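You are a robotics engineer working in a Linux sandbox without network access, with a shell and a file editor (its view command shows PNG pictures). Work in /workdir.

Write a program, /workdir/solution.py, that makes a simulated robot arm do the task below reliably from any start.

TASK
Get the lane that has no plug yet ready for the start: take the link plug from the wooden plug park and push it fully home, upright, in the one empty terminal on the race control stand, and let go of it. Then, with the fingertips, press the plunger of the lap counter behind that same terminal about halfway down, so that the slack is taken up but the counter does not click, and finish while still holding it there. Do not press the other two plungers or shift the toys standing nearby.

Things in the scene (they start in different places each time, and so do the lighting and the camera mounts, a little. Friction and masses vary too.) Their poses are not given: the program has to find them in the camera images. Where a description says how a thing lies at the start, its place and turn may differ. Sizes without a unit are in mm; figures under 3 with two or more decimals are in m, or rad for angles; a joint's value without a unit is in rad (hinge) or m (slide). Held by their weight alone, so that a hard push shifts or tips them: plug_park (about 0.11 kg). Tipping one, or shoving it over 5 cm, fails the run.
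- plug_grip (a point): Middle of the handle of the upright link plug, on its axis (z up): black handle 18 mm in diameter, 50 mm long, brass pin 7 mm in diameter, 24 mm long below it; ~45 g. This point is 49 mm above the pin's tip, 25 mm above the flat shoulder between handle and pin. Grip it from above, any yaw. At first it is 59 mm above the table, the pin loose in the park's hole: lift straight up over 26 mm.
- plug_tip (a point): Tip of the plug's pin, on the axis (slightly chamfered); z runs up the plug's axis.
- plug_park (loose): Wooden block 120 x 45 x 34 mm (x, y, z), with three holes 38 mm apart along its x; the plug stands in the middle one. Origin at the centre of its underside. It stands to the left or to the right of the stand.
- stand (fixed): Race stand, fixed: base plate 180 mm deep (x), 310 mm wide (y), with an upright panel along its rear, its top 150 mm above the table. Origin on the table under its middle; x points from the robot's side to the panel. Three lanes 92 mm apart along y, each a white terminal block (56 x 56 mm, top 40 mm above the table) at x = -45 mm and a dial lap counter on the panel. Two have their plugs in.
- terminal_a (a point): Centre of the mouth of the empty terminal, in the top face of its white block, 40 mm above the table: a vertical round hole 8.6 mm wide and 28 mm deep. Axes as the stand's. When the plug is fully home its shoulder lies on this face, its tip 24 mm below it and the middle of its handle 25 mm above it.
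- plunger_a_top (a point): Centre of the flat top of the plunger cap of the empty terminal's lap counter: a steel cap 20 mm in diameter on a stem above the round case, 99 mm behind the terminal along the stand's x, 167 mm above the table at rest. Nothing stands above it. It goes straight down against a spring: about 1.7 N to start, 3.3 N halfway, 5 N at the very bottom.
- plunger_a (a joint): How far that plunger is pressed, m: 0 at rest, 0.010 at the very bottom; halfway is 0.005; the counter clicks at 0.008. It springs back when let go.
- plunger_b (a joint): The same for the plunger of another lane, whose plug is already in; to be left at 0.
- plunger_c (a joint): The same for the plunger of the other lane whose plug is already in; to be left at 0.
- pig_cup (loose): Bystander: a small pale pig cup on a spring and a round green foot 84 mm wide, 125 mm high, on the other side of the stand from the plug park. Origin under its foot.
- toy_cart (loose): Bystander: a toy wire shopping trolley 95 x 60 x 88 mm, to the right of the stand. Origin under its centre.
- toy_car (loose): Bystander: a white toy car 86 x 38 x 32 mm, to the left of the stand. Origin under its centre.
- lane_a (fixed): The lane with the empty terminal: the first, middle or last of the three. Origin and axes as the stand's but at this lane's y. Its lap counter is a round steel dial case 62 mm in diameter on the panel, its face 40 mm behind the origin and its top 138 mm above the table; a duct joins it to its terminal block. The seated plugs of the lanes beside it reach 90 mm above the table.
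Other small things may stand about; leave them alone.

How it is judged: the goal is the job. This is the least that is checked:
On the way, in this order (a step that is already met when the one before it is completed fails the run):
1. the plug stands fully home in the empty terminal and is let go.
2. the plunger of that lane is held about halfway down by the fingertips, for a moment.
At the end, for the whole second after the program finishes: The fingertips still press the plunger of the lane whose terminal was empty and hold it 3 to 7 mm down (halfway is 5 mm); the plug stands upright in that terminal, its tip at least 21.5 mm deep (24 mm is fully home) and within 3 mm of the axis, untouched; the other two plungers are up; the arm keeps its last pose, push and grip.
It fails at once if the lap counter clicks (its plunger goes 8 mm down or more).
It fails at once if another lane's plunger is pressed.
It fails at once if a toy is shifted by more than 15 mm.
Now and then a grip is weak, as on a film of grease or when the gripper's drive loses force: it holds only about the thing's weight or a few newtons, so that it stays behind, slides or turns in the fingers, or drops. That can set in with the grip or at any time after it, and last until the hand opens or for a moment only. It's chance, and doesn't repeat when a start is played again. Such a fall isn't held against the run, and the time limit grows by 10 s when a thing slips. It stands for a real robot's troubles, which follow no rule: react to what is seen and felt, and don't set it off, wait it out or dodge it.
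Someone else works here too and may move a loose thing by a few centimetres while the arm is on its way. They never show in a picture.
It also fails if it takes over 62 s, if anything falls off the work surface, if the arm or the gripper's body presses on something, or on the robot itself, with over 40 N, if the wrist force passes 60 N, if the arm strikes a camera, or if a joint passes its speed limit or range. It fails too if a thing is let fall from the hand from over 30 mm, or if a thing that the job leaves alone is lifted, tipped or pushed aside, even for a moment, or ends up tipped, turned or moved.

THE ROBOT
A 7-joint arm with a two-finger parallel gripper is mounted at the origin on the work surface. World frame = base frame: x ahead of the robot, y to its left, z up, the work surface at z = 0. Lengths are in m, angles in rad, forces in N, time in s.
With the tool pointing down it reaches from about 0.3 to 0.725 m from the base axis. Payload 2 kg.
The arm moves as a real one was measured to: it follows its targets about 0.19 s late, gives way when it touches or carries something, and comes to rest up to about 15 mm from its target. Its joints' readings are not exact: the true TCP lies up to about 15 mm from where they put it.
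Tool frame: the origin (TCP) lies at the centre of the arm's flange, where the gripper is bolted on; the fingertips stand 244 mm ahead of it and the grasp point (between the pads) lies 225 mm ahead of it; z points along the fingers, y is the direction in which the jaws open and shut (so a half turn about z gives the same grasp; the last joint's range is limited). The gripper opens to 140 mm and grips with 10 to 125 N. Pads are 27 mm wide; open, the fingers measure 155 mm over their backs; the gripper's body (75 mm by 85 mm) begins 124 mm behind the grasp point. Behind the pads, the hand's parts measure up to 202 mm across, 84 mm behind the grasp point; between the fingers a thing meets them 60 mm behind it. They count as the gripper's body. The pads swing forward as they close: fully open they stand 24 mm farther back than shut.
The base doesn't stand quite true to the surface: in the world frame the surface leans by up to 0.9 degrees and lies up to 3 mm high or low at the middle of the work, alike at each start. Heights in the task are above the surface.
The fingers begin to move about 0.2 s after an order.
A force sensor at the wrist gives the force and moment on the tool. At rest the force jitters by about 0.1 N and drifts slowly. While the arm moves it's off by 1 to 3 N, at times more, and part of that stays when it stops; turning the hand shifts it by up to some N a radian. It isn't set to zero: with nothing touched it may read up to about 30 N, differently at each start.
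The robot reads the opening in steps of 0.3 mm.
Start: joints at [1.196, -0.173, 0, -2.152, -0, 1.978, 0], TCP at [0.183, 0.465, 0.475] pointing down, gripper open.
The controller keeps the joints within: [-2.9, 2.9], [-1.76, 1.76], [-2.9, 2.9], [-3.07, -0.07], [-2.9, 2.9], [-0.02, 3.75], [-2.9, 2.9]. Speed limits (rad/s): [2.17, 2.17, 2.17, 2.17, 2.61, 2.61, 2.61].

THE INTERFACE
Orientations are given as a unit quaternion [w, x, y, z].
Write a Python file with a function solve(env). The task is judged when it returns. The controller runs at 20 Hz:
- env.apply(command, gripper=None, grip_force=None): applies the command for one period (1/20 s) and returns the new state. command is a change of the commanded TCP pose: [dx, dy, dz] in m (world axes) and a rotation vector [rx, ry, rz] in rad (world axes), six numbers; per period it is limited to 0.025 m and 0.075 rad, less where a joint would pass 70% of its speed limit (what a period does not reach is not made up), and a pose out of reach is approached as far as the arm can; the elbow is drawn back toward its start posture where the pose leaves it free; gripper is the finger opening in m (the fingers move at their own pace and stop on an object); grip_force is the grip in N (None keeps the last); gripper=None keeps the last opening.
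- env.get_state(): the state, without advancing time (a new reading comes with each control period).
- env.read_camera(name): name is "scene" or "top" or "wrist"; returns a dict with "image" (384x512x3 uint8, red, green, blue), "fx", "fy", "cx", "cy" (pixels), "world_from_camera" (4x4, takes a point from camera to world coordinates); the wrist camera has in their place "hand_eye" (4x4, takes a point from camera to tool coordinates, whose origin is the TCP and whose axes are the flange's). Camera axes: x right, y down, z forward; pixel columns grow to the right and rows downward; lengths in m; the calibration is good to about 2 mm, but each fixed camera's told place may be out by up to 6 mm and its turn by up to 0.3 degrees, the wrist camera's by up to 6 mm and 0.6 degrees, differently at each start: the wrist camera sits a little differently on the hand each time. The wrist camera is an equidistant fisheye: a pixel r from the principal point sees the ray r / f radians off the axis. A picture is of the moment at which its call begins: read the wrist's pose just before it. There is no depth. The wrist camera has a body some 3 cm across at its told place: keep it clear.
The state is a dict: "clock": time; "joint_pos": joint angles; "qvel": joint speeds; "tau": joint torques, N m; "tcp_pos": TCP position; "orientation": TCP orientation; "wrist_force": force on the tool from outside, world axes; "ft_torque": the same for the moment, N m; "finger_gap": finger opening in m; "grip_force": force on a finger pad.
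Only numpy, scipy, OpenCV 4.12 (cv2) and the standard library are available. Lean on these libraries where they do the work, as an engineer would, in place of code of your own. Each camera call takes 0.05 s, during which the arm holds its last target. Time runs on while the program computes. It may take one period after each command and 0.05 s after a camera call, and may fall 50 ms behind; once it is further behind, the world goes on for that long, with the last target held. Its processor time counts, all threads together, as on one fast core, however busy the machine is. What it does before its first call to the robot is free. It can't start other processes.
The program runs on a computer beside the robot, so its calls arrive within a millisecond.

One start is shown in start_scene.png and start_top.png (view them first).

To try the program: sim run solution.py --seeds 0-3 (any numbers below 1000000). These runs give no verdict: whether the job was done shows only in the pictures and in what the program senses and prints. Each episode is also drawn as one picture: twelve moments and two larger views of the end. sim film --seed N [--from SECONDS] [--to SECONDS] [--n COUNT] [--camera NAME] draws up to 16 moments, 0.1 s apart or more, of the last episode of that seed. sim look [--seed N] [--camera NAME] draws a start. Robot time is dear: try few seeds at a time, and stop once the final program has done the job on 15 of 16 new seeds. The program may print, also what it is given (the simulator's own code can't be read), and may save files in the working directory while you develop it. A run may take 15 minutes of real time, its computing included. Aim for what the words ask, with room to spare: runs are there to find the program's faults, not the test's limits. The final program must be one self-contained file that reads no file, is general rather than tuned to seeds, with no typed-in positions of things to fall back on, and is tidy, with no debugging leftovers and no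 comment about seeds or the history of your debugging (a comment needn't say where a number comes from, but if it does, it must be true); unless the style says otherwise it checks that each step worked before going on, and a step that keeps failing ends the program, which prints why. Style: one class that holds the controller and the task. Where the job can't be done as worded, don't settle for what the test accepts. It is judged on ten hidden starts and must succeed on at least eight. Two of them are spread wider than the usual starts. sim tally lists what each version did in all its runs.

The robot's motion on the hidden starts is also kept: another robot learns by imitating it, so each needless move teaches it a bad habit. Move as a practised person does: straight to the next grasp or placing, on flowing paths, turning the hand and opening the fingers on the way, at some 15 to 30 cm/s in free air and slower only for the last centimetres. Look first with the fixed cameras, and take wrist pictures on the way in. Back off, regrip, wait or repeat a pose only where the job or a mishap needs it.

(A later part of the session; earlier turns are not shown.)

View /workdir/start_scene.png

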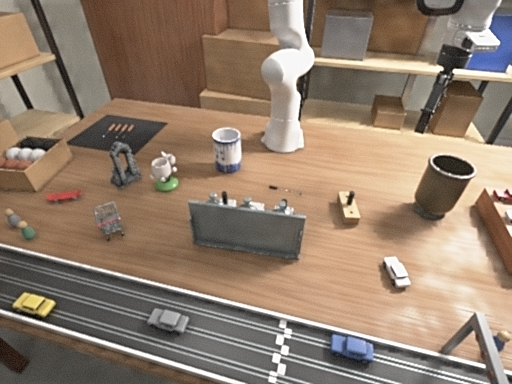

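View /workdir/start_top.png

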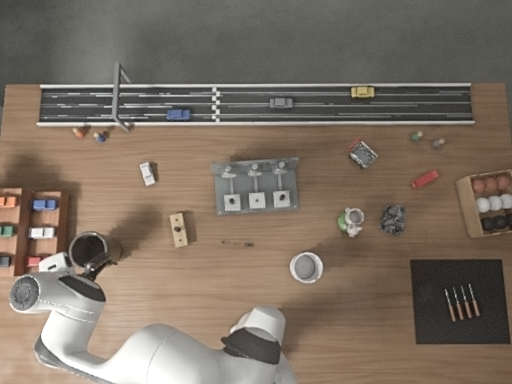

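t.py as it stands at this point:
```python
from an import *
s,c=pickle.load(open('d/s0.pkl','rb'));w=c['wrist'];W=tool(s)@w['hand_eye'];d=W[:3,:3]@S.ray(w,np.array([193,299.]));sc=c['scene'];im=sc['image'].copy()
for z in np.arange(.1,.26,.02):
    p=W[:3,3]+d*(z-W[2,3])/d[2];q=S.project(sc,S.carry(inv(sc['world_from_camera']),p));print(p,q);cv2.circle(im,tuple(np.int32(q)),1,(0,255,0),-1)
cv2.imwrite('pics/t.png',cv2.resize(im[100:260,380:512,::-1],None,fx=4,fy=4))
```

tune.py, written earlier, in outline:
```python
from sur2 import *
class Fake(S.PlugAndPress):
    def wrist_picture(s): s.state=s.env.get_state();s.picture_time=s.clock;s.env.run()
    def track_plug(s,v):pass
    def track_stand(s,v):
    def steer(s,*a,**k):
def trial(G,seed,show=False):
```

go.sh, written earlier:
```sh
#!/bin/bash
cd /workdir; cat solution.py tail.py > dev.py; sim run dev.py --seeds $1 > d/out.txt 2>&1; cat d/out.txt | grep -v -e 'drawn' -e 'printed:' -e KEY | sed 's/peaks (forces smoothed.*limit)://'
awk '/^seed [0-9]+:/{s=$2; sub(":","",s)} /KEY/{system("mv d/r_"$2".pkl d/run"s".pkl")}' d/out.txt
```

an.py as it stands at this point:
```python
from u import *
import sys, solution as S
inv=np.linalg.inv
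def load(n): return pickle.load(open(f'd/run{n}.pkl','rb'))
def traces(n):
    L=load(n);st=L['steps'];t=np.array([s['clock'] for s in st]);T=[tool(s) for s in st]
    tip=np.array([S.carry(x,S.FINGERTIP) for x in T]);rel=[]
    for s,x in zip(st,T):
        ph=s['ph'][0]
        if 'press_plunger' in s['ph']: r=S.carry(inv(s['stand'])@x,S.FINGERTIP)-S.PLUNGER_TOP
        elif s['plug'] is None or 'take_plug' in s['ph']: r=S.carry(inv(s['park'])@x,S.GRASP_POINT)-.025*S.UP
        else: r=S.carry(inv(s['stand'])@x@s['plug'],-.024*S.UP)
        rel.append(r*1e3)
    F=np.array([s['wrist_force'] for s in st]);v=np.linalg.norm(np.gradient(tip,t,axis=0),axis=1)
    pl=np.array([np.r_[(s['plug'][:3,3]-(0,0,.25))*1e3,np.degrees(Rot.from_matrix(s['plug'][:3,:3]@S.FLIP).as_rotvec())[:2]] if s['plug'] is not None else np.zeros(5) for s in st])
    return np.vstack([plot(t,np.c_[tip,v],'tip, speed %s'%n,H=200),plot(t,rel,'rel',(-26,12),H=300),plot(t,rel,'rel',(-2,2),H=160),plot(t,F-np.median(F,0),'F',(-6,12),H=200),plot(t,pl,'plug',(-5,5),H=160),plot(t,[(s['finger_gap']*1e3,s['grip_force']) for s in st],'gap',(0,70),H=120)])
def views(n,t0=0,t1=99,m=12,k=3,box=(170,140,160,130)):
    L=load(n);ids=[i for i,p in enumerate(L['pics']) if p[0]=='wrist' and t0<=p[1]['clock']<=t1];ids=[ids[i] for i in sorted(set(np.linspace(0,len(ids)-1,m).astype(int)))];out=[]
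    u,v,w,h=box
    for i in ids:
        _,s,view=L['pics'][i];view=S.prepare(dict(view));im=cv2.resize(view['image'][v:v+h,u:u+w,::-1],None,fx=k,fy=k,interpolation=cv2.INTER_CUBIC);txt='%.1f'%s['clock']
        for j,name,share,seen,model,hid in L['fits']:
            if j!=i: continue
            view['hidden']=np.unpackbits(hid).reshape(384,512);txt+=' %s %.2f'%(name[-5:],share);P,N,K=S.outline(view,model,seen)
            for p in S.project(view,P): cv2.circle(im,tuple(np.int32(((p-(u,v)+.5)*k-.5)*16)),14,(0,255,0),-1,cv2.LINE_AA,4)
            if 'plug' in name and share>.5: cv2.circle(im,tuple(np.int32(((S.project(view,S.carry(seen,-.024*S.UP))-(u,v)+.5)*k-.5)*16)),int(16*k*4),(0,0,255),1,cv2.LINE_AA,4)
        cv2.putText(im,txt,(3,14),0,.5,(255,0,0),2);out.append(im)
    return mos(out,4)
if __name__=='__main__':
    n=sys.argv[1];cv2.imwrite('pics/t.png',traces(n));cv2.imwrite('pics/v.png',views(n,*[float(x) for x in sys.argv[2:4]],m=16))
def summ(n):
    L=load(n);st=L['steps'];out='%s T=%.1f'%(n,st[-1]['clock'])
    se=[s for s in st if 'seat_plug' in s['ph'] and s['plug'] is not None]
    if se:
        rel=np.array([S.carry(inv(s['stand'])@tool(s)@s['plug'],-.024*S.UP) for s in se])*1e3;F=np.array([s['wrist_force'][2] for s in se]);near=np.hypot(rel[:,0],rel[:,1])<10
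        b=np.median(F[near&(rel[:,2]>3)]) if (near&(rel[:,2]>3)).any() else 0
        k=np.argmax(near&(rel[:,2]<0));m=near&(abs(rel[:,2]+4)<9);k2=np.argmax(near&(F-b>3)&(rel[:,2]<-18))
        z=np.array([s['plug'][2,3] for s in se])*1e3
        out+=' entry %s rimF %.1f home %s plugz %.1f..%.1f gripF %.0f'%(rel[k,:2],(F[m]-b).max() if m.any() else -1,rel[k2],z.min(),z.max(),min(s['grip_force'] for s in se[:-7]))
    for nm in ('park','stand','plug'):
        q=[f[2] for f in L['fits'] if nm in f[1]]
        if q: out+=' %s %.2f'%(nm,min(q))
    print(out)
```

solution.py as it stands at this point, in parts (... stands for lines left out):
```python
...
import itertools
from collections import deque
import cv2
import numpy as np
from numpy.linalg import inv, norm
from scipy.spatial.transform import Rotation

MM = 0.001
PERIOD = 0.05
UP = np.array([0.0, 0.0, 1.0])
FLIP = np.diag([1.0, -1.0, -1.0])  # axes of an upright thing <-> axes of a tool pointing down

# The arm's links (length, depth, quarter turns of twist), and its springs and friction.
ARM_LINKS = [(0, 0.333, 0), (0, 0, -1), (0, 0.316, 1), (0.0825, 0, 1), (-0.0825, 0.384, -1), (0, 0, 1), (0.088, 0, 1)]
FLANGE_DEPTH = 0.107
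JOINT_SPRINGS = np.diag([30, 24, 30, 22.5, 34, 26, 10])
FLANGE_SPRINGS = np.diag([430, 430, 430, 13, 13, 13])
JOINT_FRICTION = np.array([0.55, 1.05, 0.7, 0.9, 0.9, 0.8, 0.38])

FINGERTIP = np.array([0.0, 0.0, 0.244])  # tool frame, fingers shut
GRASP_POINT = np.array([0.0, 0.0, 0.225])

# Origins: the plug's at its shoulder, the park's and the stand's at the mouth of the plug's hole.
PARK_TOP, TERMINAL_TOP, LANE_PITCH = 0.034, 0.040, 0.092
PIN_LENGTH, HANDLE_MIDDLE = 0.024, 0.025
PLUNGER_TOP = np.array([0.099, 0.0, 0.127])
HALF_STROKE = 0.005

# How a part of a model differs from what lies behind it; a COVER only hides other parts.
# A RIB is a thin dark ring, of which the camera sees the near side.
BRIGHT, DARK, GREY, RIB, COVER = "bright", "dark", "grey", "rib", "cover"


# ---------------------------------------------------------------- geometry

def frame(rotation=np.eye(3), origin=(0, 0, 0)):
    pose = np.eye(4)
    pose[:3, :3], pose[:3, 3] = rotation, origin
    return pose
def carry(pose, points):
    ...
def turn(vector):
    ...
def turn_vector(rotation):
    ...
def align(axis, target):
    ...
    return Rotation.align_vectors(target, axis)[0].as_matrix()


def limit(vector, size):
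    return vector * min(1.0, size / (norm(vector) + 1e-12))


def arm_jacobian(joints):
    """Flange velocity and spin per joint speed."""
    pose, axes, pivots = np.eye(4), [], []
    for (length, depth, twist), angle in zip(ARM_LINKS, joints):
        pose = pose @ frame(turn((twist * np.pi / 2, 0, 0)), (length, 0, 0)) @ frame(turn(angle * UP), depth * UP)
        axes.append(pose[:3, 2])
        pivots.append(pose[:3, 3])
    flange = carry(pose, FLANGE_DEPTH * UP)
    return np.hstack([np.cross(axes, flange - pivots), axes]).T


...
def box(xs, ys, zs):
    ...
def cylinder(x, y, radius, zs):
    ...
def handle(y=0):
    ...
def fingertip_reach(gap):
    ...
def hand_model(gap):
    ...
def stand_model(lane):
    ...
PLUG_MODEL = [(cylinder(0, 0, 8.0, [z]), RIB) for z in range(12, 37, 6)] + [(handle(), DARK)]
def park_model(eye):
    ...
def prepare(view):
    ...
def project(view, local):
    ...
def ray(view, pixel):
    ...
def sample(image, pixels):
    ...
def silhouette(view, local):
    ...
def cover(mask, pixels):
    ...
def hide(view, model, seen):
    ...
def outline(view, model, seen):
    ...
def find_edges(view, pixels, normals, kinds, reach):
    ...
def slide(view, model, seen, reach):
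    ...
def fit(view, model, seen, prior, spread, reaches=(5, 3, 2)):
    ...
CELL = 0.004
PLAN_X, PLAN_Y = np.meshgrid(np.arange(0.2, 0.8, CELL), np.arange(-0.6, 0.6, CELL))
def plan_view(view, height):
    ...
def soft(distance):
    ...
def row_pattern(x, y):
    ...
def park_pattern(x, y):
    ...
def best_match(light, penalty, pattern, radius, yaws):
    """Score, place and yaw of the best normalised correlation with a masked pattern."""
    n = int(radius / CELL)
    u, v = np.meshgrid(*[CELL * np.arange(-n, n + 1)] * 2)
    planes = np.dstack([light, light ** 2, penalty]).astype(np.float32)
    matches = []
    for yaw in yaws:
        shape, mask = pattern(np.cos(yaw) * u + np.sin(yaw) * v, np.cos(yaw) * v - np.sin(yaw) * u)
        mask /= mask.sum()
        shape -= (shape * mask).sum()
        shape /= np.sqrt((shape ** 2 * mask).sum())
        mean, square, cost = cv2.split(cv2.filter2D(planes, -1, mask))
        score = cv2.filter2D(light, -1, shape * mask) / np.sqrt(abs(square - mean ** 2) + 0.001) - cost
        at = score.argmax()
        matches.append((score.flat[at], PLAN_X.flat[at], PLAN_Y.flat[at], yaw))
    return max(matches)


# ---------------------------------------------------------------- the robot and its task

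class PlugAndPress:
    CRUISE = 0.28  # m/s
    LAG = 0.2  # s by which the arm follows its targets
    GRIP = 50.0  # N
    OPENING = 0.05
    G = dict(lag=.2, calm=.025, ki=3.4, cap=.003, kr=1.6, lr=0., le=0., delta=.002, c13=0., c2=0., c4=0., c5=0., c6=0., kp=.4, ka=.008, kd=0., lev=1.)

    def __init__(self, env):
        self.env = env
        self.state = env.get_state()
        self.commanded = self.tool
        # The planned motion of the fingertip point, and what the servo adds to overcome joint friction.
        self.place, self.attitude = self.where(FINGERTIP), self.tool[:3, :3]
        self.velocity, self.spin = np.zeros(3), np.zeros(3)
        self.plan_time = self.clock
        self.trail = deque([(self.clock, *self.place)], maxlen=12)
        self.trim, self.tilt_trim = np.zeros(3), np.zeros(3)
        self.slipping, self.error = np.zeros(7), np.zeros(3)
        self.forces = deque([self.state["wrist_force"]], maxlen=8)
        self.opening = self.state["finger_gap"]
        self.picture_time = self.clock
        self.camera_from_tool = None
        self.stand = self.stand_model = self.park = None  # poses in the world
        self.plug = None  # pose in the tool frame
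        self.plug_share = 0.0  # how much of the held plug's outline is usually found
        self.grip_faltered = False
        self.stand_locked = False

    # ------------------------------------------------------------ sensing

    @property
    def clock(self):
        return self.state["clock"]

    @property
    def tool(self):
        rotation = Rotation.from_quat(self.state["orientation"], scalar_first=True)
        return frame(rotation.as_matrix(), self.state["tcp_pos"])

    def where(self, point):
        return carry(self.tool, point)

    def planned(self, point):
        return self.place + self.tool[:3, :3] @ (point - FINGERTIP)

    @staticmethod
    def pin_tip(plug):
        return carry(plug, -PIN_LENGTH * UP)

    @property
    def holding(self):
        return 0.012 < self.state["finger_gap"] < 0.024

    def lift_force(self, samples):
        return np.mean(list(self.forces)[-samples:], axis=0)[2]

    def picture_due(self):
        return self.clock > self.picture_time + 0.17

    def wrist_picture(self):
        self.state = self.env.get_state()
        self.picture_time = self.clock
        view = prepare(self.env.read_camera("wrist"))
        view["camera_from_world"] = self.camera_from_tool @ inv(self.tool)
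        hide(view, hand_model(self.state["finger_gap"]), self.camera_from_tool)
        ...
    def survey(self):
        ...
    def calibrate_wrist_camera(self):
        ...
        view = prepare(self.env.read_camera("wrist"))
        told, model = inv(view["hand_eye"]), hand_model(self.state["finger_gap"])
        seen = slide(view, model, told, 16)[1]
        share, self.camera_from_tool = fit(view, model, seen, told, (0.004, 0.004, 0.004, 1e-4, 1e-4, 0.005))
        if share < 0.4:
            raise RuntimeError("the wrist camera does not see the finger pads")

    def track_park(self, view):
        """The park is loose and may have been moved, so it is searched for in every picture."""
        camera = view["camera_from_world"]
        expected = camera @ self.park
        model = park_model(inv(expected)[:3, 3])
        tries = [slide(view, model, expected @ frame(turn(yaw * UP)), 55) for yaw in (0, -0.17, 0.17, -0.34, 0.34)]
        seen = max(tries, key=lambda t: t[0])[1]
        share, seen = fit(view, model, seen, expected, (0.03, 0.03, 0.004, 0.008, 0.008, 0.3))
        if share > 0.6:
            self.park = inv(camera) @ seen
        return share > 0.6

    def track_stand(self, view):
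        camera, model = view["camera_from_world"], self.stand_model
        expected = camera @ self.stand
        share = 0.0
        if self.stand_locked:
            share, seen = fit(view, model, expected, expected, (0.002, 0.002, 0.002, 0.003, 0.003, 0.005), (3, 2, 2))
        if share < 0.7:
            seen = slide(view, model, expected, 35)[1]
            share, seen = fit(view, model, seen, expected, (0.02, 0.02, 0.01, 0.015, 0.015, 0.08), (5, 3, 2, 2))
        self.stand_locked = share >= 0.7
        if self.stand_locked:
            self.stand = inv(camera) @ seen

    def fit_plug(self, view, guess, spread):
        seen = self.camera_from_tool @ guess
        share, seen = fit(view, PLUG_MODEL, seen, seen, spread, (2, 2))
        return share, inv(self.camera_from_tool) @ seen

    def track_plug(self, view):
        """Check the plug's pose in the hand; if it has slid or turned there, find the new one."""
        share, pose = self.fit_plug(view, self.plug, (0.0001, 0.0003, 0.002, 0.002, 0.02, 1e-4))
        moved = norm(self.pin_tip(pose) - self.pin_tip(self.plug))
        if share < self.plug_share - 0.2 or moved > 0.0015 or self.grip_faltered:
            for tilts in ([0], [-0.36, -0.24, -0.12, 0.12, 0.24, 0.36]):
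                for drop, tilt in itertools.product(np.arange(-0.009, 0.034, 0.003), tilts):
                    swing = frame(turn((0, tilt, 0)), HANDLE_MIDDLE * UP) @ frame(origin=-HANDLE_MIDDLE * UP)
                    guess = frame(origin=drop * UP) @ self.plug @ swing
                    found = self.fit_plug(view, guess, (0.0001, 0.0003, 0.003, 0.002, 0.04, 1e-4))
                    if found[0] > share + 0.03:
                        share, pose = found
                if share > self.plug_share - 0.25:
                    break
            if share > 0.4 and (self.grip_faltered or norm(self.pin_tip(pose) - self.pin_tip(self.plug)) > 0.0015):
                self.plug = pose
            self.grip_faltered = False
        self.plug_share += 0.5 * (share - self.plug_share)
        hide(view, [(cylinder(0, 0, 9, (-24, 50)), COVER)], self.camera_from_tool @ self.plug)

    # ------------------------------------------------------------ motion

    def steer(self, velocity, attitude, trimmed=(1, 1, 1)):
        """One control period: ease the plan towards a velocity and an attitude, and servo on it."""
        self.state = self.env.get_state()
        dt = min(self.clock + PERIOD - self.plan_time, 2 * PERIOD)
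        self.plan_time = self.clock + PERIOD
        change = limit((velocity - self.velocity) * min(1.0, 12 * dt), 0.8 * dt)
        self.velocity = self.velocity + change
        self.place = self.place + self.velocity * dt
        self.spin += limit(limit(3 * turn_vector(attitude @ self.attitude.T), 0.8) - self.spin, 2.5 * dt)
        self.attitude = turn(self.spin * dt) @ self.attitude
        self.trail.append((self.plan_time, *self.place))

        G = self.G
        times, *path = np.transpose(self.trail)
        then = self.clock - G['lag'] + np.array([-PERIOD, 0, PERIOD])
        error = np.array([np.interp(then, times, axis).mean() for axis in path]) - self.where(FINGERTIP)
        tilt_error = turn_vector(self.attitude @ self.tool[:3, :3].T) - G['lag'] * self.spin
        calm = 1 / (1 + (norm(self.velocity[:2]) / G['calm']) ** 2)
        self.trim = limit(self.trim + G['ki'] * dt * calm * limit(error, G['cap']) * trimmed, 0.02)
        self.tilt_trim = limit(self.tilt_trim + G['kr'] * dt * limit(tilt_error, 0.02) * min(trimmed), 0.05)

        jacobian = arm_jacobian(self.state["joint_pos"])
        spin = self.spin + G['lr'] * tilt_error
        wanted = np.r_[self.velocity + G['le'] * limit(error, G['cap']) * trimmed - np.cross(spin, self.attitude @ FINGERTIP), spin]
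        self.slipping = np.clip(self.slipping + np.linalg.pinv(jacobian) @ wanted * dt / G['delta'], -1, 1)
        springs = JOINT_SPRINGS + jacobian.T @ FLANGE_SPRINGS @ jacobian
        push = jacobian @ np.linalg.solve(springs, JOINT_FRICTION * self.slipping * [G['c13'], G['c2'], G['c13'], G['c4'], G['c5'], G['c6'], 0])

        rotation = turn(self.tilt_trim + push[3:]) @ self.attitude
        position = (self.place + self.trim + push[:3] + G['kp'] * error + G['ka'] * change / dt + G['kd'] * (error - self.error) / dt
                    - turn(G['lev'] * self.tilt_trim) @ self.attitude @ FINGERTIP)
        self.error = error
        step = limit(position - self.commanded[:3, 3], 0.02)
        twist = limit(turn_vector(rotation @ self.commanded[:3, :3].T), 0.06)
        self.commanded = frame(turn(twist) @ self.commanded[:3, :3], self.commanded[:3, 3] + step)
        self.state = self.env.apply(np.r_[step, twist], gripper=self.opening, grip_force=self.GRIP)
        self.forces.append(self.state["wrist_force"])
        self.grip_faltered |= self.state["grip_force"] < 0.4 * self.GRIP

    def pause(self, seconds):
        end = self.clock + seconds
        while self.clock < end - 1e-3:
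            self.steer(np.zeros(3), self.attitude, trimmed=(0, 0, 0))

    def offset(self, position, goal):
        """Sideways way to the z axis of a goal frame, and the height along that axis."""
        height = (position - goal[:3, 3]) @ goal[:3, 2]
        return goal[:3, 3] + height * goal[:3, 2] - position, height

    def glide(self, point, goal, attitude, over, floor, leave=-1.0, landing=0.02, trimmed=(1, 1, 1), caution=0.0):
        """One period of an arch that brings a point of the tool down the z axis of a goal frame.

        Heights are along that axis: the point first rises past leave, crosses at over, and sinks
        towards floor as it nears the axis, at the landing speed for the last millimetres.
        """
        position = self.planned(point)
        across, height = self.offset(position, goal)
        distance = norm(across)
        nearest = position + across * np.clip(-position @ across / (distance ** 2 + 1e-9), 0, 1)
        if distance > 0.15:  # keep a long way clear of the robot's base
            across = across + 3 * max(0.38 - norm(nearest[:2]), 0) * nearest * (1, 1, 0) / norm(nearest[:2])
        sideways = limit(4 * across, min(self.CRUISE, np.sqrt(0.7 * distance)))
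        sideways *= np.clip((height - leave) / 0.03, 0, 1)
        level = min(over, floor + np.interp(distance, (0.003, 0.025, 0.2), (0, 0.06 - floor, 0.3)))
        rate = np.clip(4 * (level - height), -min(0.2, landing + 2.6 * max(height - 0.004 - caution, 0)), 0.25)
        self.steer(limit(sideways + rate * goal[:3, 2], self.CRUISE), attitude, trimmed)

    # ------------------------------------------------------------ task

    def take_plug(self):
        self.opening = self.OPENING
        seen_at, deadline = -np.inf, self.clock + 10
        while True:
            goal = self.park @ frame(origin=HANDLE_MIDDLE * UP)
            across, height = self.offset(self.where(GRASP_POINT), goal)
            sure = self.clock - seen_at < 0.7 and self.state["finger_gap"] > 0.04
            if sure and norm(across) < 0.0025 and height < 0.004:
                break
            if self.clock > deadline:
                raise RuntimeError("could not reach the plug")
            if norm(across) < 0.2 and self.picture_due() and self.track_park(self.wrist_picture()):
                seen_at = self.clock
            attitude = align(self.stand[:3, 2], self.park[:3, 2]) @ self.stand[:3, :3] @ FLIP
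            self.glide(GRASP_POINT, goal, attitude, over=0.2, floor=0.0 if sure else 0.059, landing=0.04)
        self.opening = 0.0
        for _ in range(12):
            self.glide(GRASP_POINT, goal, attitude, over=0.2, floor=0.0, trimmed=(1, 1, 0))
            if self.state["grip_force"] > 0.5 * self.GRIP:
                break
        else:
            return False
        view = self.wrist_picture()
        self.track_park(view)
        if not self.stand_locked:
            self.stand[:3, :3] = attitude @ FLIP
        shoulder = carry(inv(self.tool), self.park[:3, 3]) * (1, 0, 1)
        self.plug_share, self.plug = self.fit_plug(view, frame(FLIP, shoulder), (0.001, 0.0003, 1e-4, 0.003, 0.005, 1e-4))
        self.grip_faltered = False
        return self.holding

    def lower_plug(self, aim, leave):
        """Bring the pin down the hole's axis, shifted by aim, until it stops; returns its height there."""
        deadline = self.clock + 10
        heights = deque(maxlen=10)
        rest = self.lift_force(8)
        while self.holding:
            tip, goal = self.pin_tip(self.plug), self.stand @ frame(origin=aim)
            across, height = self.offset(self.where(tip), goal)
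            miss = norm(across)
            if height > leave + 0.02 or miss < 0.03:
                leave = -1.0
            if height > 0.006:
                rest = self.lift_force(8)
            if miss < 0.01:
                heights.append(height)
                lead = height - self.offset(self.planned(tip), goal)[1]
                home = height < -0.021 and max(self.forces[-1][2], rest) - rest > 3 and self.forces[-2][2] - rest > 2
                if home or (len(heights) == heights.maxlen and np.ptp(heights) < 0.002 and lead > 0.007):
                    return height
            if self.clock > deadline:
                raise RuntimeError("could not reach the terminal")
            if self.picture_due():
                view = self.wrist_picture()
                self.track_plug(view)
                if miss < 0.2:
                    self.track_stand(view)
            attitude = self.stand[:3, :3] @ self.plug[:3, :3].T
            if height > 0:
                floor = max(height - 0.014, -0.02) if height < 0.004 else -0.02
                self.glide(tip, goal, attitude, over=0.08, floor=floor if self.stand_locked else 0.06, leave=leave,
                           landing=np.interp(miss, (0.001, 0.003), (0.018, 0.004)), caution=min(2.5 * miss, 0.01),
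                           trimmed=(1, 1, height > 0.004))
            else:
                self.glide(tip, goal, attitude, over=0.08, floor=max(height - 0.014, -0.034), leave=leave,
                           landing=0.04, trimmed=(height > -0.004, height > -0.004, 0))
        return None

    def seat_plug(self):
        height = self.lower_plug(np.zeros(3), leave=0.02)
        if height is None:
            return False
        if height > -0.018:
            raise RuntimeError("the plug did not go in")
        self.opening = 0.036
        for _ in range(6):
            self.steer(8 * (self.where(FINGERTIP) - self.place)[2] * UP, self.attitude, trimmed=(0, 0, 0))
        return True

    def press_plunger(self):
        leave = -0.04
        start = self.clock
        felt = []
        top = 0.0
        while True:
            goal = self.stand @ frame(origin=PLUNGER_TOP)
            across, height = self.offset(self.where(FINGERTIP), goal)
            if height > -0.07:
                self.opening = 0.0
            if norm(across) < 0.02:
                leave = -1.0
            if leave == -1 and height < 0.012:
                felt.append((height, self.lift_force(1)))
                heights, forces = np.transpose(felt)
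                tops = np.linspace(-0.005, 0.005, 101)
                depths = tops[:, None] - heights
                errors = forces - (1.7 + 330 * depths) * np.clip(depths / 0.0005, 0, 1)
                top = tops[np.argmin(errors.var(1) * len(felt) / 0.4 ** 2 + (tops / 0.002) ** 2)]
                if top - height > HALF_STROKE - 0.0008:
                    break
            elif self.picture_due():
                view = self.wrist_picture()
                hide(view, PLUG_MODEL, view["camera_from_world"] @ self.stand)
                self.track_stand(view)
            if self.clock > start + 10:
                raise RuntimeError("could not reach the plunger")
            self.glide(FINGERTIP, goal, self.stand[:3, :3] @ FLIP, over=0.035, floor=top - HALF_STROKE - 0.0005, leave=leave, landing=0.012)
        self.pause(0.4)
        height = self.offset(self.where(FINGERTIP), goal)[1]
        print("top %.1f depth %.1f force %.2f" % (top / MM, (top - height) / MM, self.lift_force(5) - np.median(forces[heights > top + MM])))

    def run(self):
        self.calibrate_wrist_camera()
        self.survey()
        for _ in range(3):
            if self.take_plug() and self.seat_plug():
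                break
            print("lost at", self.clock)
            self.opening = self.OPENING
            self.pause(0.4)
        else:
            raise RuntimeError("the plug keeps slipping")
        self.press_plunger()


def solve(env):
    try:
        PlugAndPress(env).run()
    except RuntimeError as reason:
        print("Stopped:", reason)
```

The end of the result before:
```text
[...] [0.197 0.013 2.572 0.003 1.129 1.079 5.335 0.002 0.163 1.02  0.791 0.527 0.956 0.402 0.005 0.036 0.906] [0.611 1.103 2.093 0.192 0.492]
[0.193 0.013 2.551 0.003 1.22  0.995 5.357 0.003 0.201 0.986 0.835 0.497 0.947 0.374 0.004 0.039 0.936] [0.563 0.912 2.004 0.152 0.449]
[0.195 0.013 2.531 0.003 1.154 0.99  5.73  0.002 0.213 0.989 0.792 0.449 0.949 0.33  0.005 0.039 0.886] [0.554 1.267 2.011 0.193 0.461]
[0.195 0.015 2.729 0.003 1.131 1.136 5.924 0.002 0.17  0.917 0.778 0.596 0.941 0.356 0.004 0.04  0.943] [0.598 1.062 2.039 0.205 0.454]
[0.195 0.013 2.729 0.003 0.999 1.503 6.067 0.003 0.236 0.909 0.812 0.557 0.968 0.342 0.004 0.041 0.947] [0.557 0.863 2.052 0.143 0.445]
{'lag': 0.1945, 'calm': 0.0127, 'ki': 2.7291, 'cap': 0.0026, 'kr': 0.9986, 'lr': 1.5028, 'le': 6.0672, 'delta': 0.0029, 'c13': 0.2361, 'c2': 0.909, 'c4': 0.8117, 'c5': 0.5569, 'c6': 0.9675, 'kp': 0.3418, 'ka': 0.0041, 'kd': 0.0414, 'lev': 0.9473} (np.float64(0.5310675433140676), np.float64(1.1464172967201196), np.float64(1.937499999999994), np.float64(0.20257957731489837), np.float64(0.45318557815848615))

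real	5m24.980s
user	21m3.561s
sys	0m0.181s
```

```bash
cd /workdir; cat > t.py <<'E'
from an import *
for n in (0,1,2,3,4,6,7,8,9,10,11,12,13,14,15):
  L=load(n);A=[]
  for s in L['steps']:
    if 'seat_plug' in s['ph']:
      r=S.carry(inv(s['stand'])@tool(s)@s['plug'],-.024*S.UP)
      if np.hypot(*r[:2])<.008 and -.02<r[2]<.04:A.append([r[2],*s['stand'][:2,3],*s['stand'][:2,2]])
  A=np.array(A);d=np.polyfit(A[:,0],A[:,1:3],1)[0];print(n,'drift%',d*100,'n%',A[-1,3:]*100,'sum',(d+A[-1,3:])*100)
ims=[]
for n in (2,4,8,9,12,10,13,14):
  L=load(n);C=L['steps'][0]['camera_from_tool'];p0=[s for s in L['steps'] if s['plug'] is not None][0]['plug'];p=C@p0;A=[]
  for j in sorted({f[0] for f in L['fits'] if 'plug' in f[1]}):
    _,s,v=L['pics'][j];v=S.prepare(dict(v));S.hide(v,S.hand_model(s['finger_gap']),C)
    q,p=max([S.fit(v,S.PLUG_MODEL,p@S.frame(origin=(0,0,dz)),C@p0,(.0001,.0003,.02,.002,.1,1e-4),(2,2,2)) for dz in (0,-.003,-.006)],key=lambda x:x[0]);r=inv(C@p0)@p
    A.append([s['clock'],-r[2,3]*1e3,np.degrees(S.turn_vector(r[:3,:3])[1]),q*5,s['grip_force']/10])
  A=np.array(A);ims.append(plot(A[:,0],A[:,1:],'%d slide,tilt,5*share,grip/10'%n,(-3,8),W=800,H=250))
cv2.imwrite('pics/t.png',mos(ims,2))
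E
python3 t.py
```

View /workdir/pics/t.png

```text
0 drift% [ 1.68 -2.84] n% [-2.71  2.92] sum [-1.03  0.09]
1 drift% [ 2.33 -2.63] n% [-3.85  2.25] sum [-1.52 -0.38]
2 drift% [ 2.15 -2.48] n% [-3.78  2.12] sum [-1.63 -0.37]
3 drift% [ 1.72 -2.94] n% [-3.53  2.88] sum [-1.81 -0.06]
4 drift% [ 2.28 -2.97] n% [-3.33  2.75] sum [-1.05 -0.22]
6 drift% [ 2.89 -3.34] n% [-3.51  2.32] sum [-0.62 -1.02]
7 drift% [ 2.45 -2.61] n% [-3.37  2.2 ] sum [-0.92 -0.41]
8 drift% [ 3.76 -1.33] n% [-3.89  1.1 ] sum [-0.13 -0.22]
9 drift% [ 1.24 -3.15] n% [-2.17  2.26] sum [-0.93 -0.89]
10 drift% [ 1.47 -3.74] n% [-3.9   3.26] sum [-2.42 -0.48]
11 drift% [ 3.39 -1.85] n% [-3.46  2.19] sum [-0.07  0.34]
12 drift% [ 2.24 -3.63] n% [-3.04  2.6 ] sum [-0.79 -1.03]
13 drift% [ 0.87 -2.13] n% [-2.73  1.6 ] sum [-1.85 -0.53]
14 drift% [ 1.95 -3.22] n% [-3.48  2.25] sum [-1.52 -0.97]
15 drift% [ 4.   -3.04] n% [-4.5   2.44] sum [-0.5 -0.6]
```

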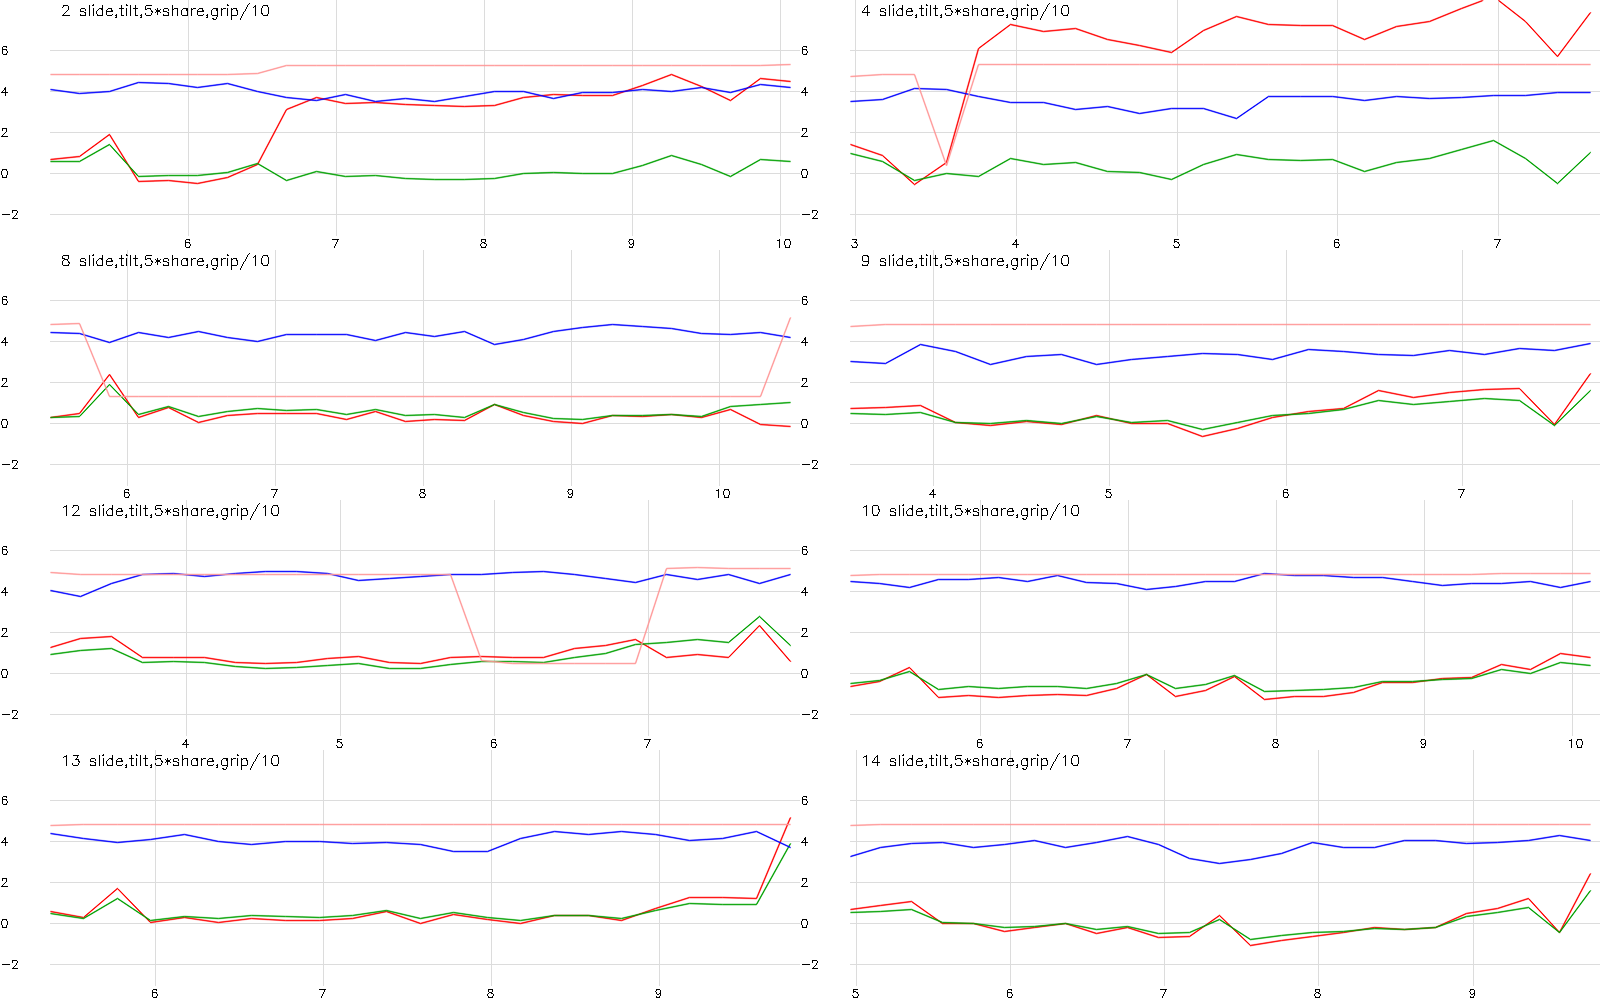

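```bash
cd /workdir; python3 - <<'E'
s=open('solution.py').read()
import re
s=re.sub(r"    G = dict\(.*\n","",s)
a=s.index("    def track_plug");b=s.index("def solve(env)")
s=s[:a]+'''    def track_plug(self, view):
        """Check the plug's pose in the hand; if it has slid or turned there, find the new one.

        One view confuses a small turn with a small slide, so a turn is only believed when no slide fits.
        """
        sliding, turning = (1e-4, 0.0003, 0.003, 0.002, 0.002, 1e-4), (1e-4, 0.0003, 0.003, 0.002, 0.04, 1e-4)
        share, pose = self.fit_plug(view, self.plug, sliding)
        for spread, tilts, slack in ((sliding, [0], 0.1), (turning, np.arange(-0.36, 0.37, 0.12), 0.25)):
            if share < self.plug_share - slack or (self.grip_faltered and spread is sliding):
                guesses = [frame(origin=(drop * UP)) @ self.plug @ swing(tilt)
                           for drop in np.arange(-0.009, 0.034, 0.003) for tilt in tilts]
                best = max((self.fit_plug(view, guess, spread) for guess in guesses), key=lambda found: found[0])
                if best[0] > share + slack / 2:
                    share, pose = best
        if share > 0.45 and norm(pin_tip(pose) - pin_tip(self.plug)) > 0.001:
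            self.plug = pose
        self.plug_share += 0.5 * (share - self.plug_share)
        self.grip_faltered = False
        hide(view, [(cylinder(0, 0, 9, (-24, 50)), COVER)], self.camera_from_tool @ self.plug)

    def plug_stands_in(self, view, socket):
        seen = view["camera_from_world"] @ socket
        return fit(view, PLUG_MODEL, seen, seen, (0.0005, 0.0005, 0.0005, 0.005, 0.005, 1e-4), (2, 2))[0] > 0.5

    # ------------------------------------------------------------ motion

    def steer(self, velocity, attitude, trimmed=(1, 1, 1)):
        """One control period: ease the plan towards a velocity and an attitude, and servo on it.

        trimmed says along which axes a lasting error is worked off; not where something is being pushed.
        """
        self.state = self.env.get_state()
        dt = min(self.clock + PERIOD - self.plan_time, 2 * PERIOD)
        self.plan_time = self.clock + PERIOD
        acceleration = limit((velocity - self.velocity) * min(1 / dt, 12), 0.8)
        self.velocity = self.velocity + acceleration * dt
        self.place = self.place + self.velocity * dt
        self.spin += limit(limit(3 * turn_vector(attitude @ self.attitude.T), 0.7) - self.spin, 2.5 * dt)
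        self.attitude = turn(self.spin * dt) @ self.attitude
        self.trail.append((self.plan_time, *self.place))

        times, *path = np.transpose(self.trail)
        then = self.clock - self.LAG + np.array([-PERIOD, 0, PERIOD])
        error = np.array([np.interp(then, times, axis).mean() for axis in path]) - self.where(FINGERTIP)
        tilt_error = turn_vector(self.attitude @ self.tool[:3, :3].T) - self.LAG * self.spin
        lasting = limit(error, 0.0026) * trimmed
        self.trim = limit(self.trim + 2.7 * dt * lasting / (1 + (norm(self.velocity[:2]) / 0.013) ** 2), 0.02)
        self.tilt_trim = limit(self.tilt_trim + dt * limit(tilt_error, 0.02) * min(trimmed), 0.05)
        push = self.friction_push(self.velocity + 6 * lasting, self.spin + 1.5 * tilt_error, dt)
        feedback = 0.34 * error + 0.04 * (error - self.error) / dt
        self.error = error

        rotation = turn(self.tilt_trim) @ self.attitude
        position = self.place + self.trim + push[:3] + feedback + 0.004 * acceleration - rotation @ FINGERTIP
        step = limit(position - self.commanded[:3, 3], 0.02)
        twist = limit(turn_vector(turn(push[3:]) @ rotation @ self.commanded[:3, :3].T), 0.06)
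        self.commanded = frame(turn(twist) @ self.commanded[:3, :3], self.commanded[:3, 3] + step)
        self.state = self.env.apply(np.r_[step, twist], gripper=self.opening, grip_force=self.GRIP)
        self.forces.append(self.state["wrist_force"][2])
        self.grip_faltered |= self.state["grip_force"] < 0.4 * self.GRIP

    def friction_push(self, velocity, spin, dt):
        """The offset of the target with which the arm's springs meet each joint's friction."""
        jacobian = arm_jacobian(self.state["joint_pos"])
        speeds = np.linalg.pinv(jacobian) @ np.r_[velocity - np.cross(spin, self.attitude @ FINGERTIP), spin]
        self.joint_ways = np.clip(self.joint_ways + speeds * dt / 0.003, -1, 1)
        springs = JOINT_SPRINGS + jacobian.T @ FLANGE_SPRINGS @ jacobian
        return jacobian @ np.linalg.solve(springs, FRICTION_TORQUES * self.joint_ways)

    def offset(self, point, goal):
        """The sideways way from a point of the tool to the z axis of a goal frame, and its height along that axis."""
        away = self.where(point) - goal[:3, 3]
        height = away @ goal[:3, 2]
        return height * goal[:3, 2] - away, height

    def glide(self, point, goal, attitude, over, floor, leave=-1.0, landing=0.02, caution=0.0, trimmed=(1, 1, 1)):
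        """One period of an arch that brings a point of the tool down the z axis of a goal frame.

        Heights are along that axis: the point first rises past leave, crosses at over, and sinks
        towards floor as it nears the axis, at the landing speed for the last 4 mm plus caution.
        """
        lead = self.place - self.where(FINGERTIP)
        across, height = self.offset(point, goal)
        across, height = (across - lead) * LEVEL, height + lead[2]
        distance = norm(across)
        if distance > 0.15:  # bend a long way round the robot's base
            start = self.place * LEVEL
            nearest = start + across * np.clip(-start @ across / distance ** 2, 0, 1)
            across = across + 3 * max(0.38 / norm(nearest) - 1, 0) * nearest
        sideways = limit(4 * across, min(self.CRUISE, np.sqrt(0.7 * distance))) * np.clip((height - leave) / 0.03, 0, 1)
        level = min(over, np.interp(distance, (0.003, 0.025, 0.2), (floor, max(floor, 0.06), 0.3)))
        sinking = min(0.2, landing + 2.6 * max(height - 0.004 - caution, 0))
        rate = np.clip(4 * (level - height), -sinking, 0.25)
        self.steer(limit(sideways + rate * UP, self.CRUISE), attitude, trimmed)

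    def ease_off(self, periods):
        """Stop, and take back whatever the plan presses down by."""
        for _ in range(periods):
            self.steer(8 * (self.where(FINGERTIP) - self.place)[2] * UP, self.attitude, trimmed=(0, 0, 0))

    # ------------------------------------------------------------ task

    def take_plug(self):
        """Grip the plug where it stands in the park; returns whether it is held."""
        self.opening = self.OPENING
        seen_at, deadline = -np.inf, self.clock + 10
        while True:
            goal = self.park @ frame(origin=(HANDLE_MIDDLE + 0.001) * UP)
            attitude = align(self.stand[:3, 2], self.park[:3, 2]) @ self.stand[:3, :3] @ FLIP
            across, height = self.offset(GRASP_POINT, goal)
            sure = self.clock - seen_at < 0.7 and self.state["finger_gap"] > 0.04
            if sure and norm(across) < 0.0025 and height < 0.004:
                break
            if self.clock > deadline:
                raise RuntimeError("could not bring the hand to the plug")
            if norm(across) < 0.2 and self.picture_due() and self.track_park(self.wrist_picture()):
                seen_at = self.clock
            self.glide(GRASP_POINT, goal, attitude, over=0.2, floor=0.0 if sure else 0.09, landing=0.04)
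        self.opening, deadline = 0.0, self.clock + 0.6
        while self.state["grip_force"] < 0.5 * self.GRIP:
            if self.clock > deadline:
                return False
            self.glide(GRASP_POINT, goal, attitude, over=0.2, floor=0.0, trimmed=LEVEL)
        view = self.wrist_picture()
        self.track_park(view)
        if not self.stand_locked:
            self.stand[:3, :3] = attitude @ FLIP
        shoulder = carry(inv(self.tool), self.park[:3, 3]) * (1, 0, 1)
        self.plug_share, self.plug = self.fit_plug(view, frame(FLIP, shoulder), (0.001, 0.0003, 1e-4, 0.003, 0.003, 1e-4))
        self.grip_faltered = False
        return self.holding

    def lower_plug(self, aim, leave):
        """Bring the pin down the hole's axis, shifted by aim, until it stops.

        Returns the height of its tip over the mouth, or None if the plug is lost on the way.
        """
        deadline, heights, rest = self.clock + 10, deque(maxlen=8), self.forces[-1]
        while self.holding:
            tip, goal = pin_tip(self.plug), self.stand @ frame(origin=aim)
            across, height = self.offset(tip, goal)
            miss = norm(across)
            if height > 0.002:
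                rest = np.median(self.forces)
            if miss < 0.03:
                leave = -1.0
                heights.append(height)
                home = height < 0.003 - PIN_LENGTH and min(self.forces[-1], self.forces[-2]) > rest + 2.5
                pressing = (self.where(FINGERTIP) - self.place)[2] > 0.006
                if home or (pressing and len(heights) == heights.maxlen and np.ptp(heights) < 0.0015):
                    return height
            if self.clock > deadline:
                raise RuntimeError("could not bring the plug to the terminal")
            if self.picture_due():
                view = self.wrist_picture()
                self.track_plug(view)
                if miss < 0.2:
                    self.track_stand(view)
            if height > -0.002:
                floor = max(height - 0.012, -0.02) if height < 0.006 else -0.02
                landing = np.interp(miss, (0.0008, 0.003), (0.016, 0.004)) if height > 0 else 0.016
                floor = floor if self.stand_locked else 0.07
            else:
                floor, landing = max(height - 0.016, -0.01 - PIN_LENGTH), 0.04
            self.glide(tip, goal, self.stand[:3, :3] @ self.plug[:3, :3].T, over=0.08, floor=floor, leave=leave,
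                       landing=landing, caution=min(2.5 * miss, 0.01),
                       trimmed=(height > -0.004, height > -0.004, height > 0.004))
        return None

    def seat_plug(self):
        """Push the held plug home and let go; returns False if it is lost first."""
        leave = 0.02
        for aim in PIN_AIMS:
            height = self.lower_plug(aim, leave)
            if height is None:
                return False
            if height < 0.008 - PIN_LENGTH:
                self.ease_off(1)
                self.opening = 0.036
                self.ease_off(5)
                return True
            print("The pin stopped short of home; lifting it to try again.")
            leave, deadline = -1.0, self.clock + 2
            while self.offset(pin_tip(self.plug), self.stand)[1] < 0.004 and self.clock < deadline:
                self.glide(pin_tip(self.plug), self.stand, self.attitude, over=0.011, floor=0.011, trimmed=(0, 0, 0))
        raise RuntimeError("the pin does not find the hole")

    def reach_plunger(self):
        """Rise from the terminal and come in over its plunger; returns whether the plug was seen in place."""
        seated, leave, deadline = False, -0.04, self.clock + 8
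        while True:
            goal = self.stand @ frame(origin=PLUNGER_TOP)
            across, height = self.offset(FINGERTIP, goal)
            if height > -0.05 and not seated:
                return False
            if height > -0.07 and seated:
                self.opening = 0.0
            if norm(across) < 0.005 and 0 < height < 0.012:
                return True
            if self.clock > deadline:
                raise RuntimeError("could not bring the fingertips to the plunger")
            if self.picture_due():
                view = self.wrist_picture()
                seated = seated or self.plug_stands_in(view, self.stand)
                hide(view, [(handle(), COVER)], view["camera_from_world"] @ self.stand)
                self.track_stand(view)
            self.glide(FINGERTIP, goal, self.stand[:3, :3] @ FLIP, over=0.035, floor=-HALF_STROKE,
                       leave=leave if norm(across) > 0.02 else -1.0, landing=0.012)

    def press_plunger(self):
        """Sink onto the cap, feel where it begins to resist, and stop half a stroke below that."""
        goal = self.stand @ frame(origin=PLUNGER_TOP)
        felt, deadline = [], self.clock + 5
        while True:
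            height = self.offset(FINGERTIP, goal)[1]
            felt.append((height, self.forces[-1]))
            top, rest = plunger_contact(*np.transpose(felt))
            if top - height > HALF_STROKE - 0.0008:
                break
            if self.clock > deadline:
                raise RuntimeError("the plunger does not go down")
            self.glide(FINGERTIP, goal, self.attitude, over=0.035, floor=top - HALF_STROKE - 0.0003, landing=0.012)
        for _ in range(8):
            self.steer(np.zeros(3), self.attitude, trimmed=(0, 0, 0))
        depth, force = top - self.offset(FINGERTIP, goal)[1], np.median(list(self.forces)[-5:]) - rest
        report = f"plunger {depth / MM:.1f} mm down against {force:.1f} N"
        if abs(depth - HALF_STROKE) > 0.0018 or not 1.7 < force < 5:
            raise RuntimeError(report + ", which is not halfway")
        print("Plug seated;", report)

    def run(self):
        self.calibrate_wrist_camera()
        self.survey()
        for _ in range(4):
            if self.take_plug() and self.seat_plug() and self.reach_plunger():
                return self.press_plunger()
            print("lost at", self.clock)
            self.opening = self.OPENING
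            self.ease_off(8)
        raise RuntimeError("the plug keeps slipping from the hand")


'''+s[b:]
a=s.index("    def planned(");b=s.index("    @property\n    def holding")
s=s[:a]+s[b:]
a=s.index("    def lift_force(");b=s.index("    def picture_due")
s=s[:a]+s[b:]
s=s.replace('deque([self.state["wrist_force"]], maxlen=8)','deque([self.state["wrist_force"][2]], maxlen=8)  # the latest upward forces on the tool')
s=s.replace("        self.slipping, self.error = np.zeros(7), np.zeros(3)\n","        self.error, self.joint_ways = np.zeros(3), np.zeros(7)\n")
s=s.replace("JOINT_FRICTION = np.array([0.55, 1.05, 0.7, 0.9, 0.9, 0.8, 0.38])","FRICTION_TORQUES = np.array([0.12, 0.95, 0.16, 0.75, 0.5, 0.75, 0.0])")
s=s.replace("and its springs and friction.","its springs, and the joint friction to make up for.")
s=s.replace("FLIP = np","LEVEL = np.array([1.0, 1.0, 0.0])\nFLIP = np",1).replace("LAG = 0.2 ","LAG = 0.195 ")
s=s.replace("HALF_STROKE = 0.005\n","""HALF_STROKE = 0.005
SPRING_PRELOAD, SPRING_RATE = 1.7, 330.0  # of the plunger: N, N/m

# Where the pin is aimed, try after try. A pushed arm creeps forward, so the first aims lie a little short.
PIN_AIMS = MM * np.array([(-0.2, 0, 0), (-0.6, 0, 0), (-2, 0, 0), (1.6, 0, 0), (0, 1.8, 0), (0, -1.8, 0),
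                          (-3.6, 0, 0), (3.2, 0, 0), (-5.2, 0, 0), (4.8, 0, 0)])
""")
s=s.replace('''def arm_jacobian''','''def pin_tip(plug):
    return carry(plug, -PIN_LENGTH * UP)


def swing(angle):
    """A turn of the plug about the jaws' axis through the middle of its handle."""
    return frame(turn((0, angle, 0)), HANDLE_MIDDLE * UP) @ frame(origin=-HANDLE_MIDDLE * UP)


def plunger_contact(heights, forces):
    """The height of the cap's top and the sensor's zero that best explain the forces felt on the way down."""
    tops = np.linspace(-0.005, 0.005, 101)
    depths = tops[:, None] - heights
    zeros = forces - (SPRING_PRELOAD + SPRING_RATE * depths) * np.clip(depths / 0.0005, 0, 1)
    best = np.argmin(zeros.var(1) * len(forces) / 0.4 ** 2 + (tops / 0.002) ** 2)
    return tops[best], zeros[best].mean()


def arm_jacobian''')
open('solution.py','w').write(s)
E
sed -i "s/if 'press_plunger' in s\['ph'\]/if 'plunger' in s['ph'][0]/" an.py
cat >> an.py <<'E'
def summ(n):
    L=load(n);st=L['steps'];out='%s T=%.1f'%(n,st[-1]['clock'])
    se=[s for s in st if 'lower_plug' in s['ph']]
    if se:
        rel=np.array([S.carry(inv(s['stand'])@tool(s)@s['plug'],-.024*S.UP) for s in se])*1e3;F=np.array([s['wrist_force'][2] for s in se]);near=np.hypot(rel[:,0],rel[:,1])<10
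        b=np.median(F[near&(rel[:,2]>3)]) if (near&(rel[:,2]>3)).any() else 0
        k=np.argmax(near&(rel[:,2]<.5));m=near&(abs(rel[:,2]+4)<9);z=np.array([s['plug'][2,3] for s in se])*1e3
        out+=' entry %s rimF %.1f home %s plugz %.1f..%.1f gripF %.0f'%(rel[k,:2],(F[m]-b).max() if m.any() else -1,rel[-1],z[0],z[-1],min(s['grip_force'] for s in se))
        out+=' parkshift %.0f'%(1e3*np.linalg.norm((se[0]['park']-st[0]['park'])[:2,3]))
    for nm in ('track_park','track_stand','stands_in'):
        q=[f[2] for f in L['fits'] if nm in f[1]]
        if q: out+=' %s %.2f/%.2f'%(nm[-5:],min(q),np.median(q))
    pl=[s for s in st if 'press_plunger' in s['ph']]
    if pl:
        r=np.array([S.carry(inv(s['stand'])@tool(s),S.FINGERTIP)-S.PLUNGER_TOP for s in pl+[dict(L['end'],stand=pl[-1]['stand'])]])*1e3;out+=' pl %s min %.1f'%(r[-1].round(1),r[:,2].min())
    print(out)
E
cat > tune2.py <<'E'
from tune import *
Fake.pin_tip=staticmethod(S.pin_tip)
print(ev(({},range(24))))
E
OMP_NUM_THREADS=1 python3 tune2.py; ./go.sh 8-13; python3 -c "
from an import *
for n in range(8,14):summ(n)"
```

```text
(np.float64(0.543581238233203), np.float64(1.189492977636134), np.float64(2.1395833333333267), np.float64(0.17216424577497014), np.float64(0.366651460119916))
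seed 8: ran (16.8 s, 0.35 s of it while the program computed)
   {'wrist_N': 6.77, 'joint_speed': 0.37}
    Plug seated; plunger 4.5 mm down against 2.8 N
seed 9: ran (13.27 s, 0.28 s of it while the program computed)
   {'wrist_N': 9.25, 'joint_speed': 0.34}
    Plug seated; plunger 4.6 mm down against 3.3 N
seed 10: ran (15.78 s, 0.33 s of it while the program computed)
   {'wrist_N': 6.53, 'joint_speed': 0.35}
    Plug seated; plunger 4.8 mm down against 3.2 N
seed 11: ran (14.51 s, 0.26 s of it while the program computed)
   {'wrist_N': 7.94, 'joint_speed': 0.31}
    Plug seated; plunger 4.6 mm down against 3.0 N
seed 12: ran (12.97 s, 0.33 s of it while the program computed)
   {'wrist_N': 8.11, 'joint_speed': 0.33}
    Plug seated; plunger 4.5 mm down against 3.0 N
seed 13: ran (15.88 s, 0.28 s of it while the program computed)
   {'wrist_N': 6.57, 'joint_speed': 0.36}
    Plug seated; plunger 4.5 mm down against 3.1 N
6 run
8 T=15.1 entry [-0.07 -0.11] rimF 0.8 home [  0.39  -0.13 -22.6 ] plugz 251.5..251.5 gripF 49 parkshift 6 _park 0.80/0.84 stand 0.76/0.82 ds_in 0.85/0.85 pl [-0.1  0.3 -3.5] min -3.5
9 T=11.7 entry [-0.22  0.39] rimF 1.0 home [  0.1    0.42 -22.76] plugz 252.8..252.8 gripF 49 parkshift 5 _park 0.74/0.83 stand 0.82/0.87 ds_in 0.80/0.80 pl [-0.6  0.2 -3.2] min -3.2
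10 T=14.1 entry [-0.31 -0.13] rimF 0.5 home [ -0.3   -0.16 -22.49] plugz 253.3..253.3 gripF 49 parkshift 11 _park 0.76/0.83 stand 0.81/0.88 ds_in 0.87/0.87 pl [-0.8  0.2 -4.4] min -4.4
11 T=12.9 entry [-0.21  0.05] rimF 0.6 home [ -0.18  -0.01 -22.12] plugz 251.9..251.9 gripF 49 parkshift 19 _park 0.71/0.83 stand 0.61/0.79 ds_in 0.90/0.90 pl [-0.2  0.  -3.5] min -3.5
12 T=11.3 entry [-0.08  0.26] rimF 1.6 home [  0.27   0.78 -23.52] plugz 253.2..253.2 gripF 49 parkshift 7 _park 0.78/0.83 stand 0.81/0.87 ds_in 0.88/0.88 pl [-0.7  0.4 -2.3] min -2.3
13 T=14.3 entry [-0.3  0.2] rimF 1.1 home [  0.24   0.61 -22.87] plugz 251.5..251.5 gripF 49 parkshift 13 _park 0.79/0.84 stand 0.74/0.88 ds_in 0.92/0.92 pl [-0.3  0.1 -3.3] min -3.3
```

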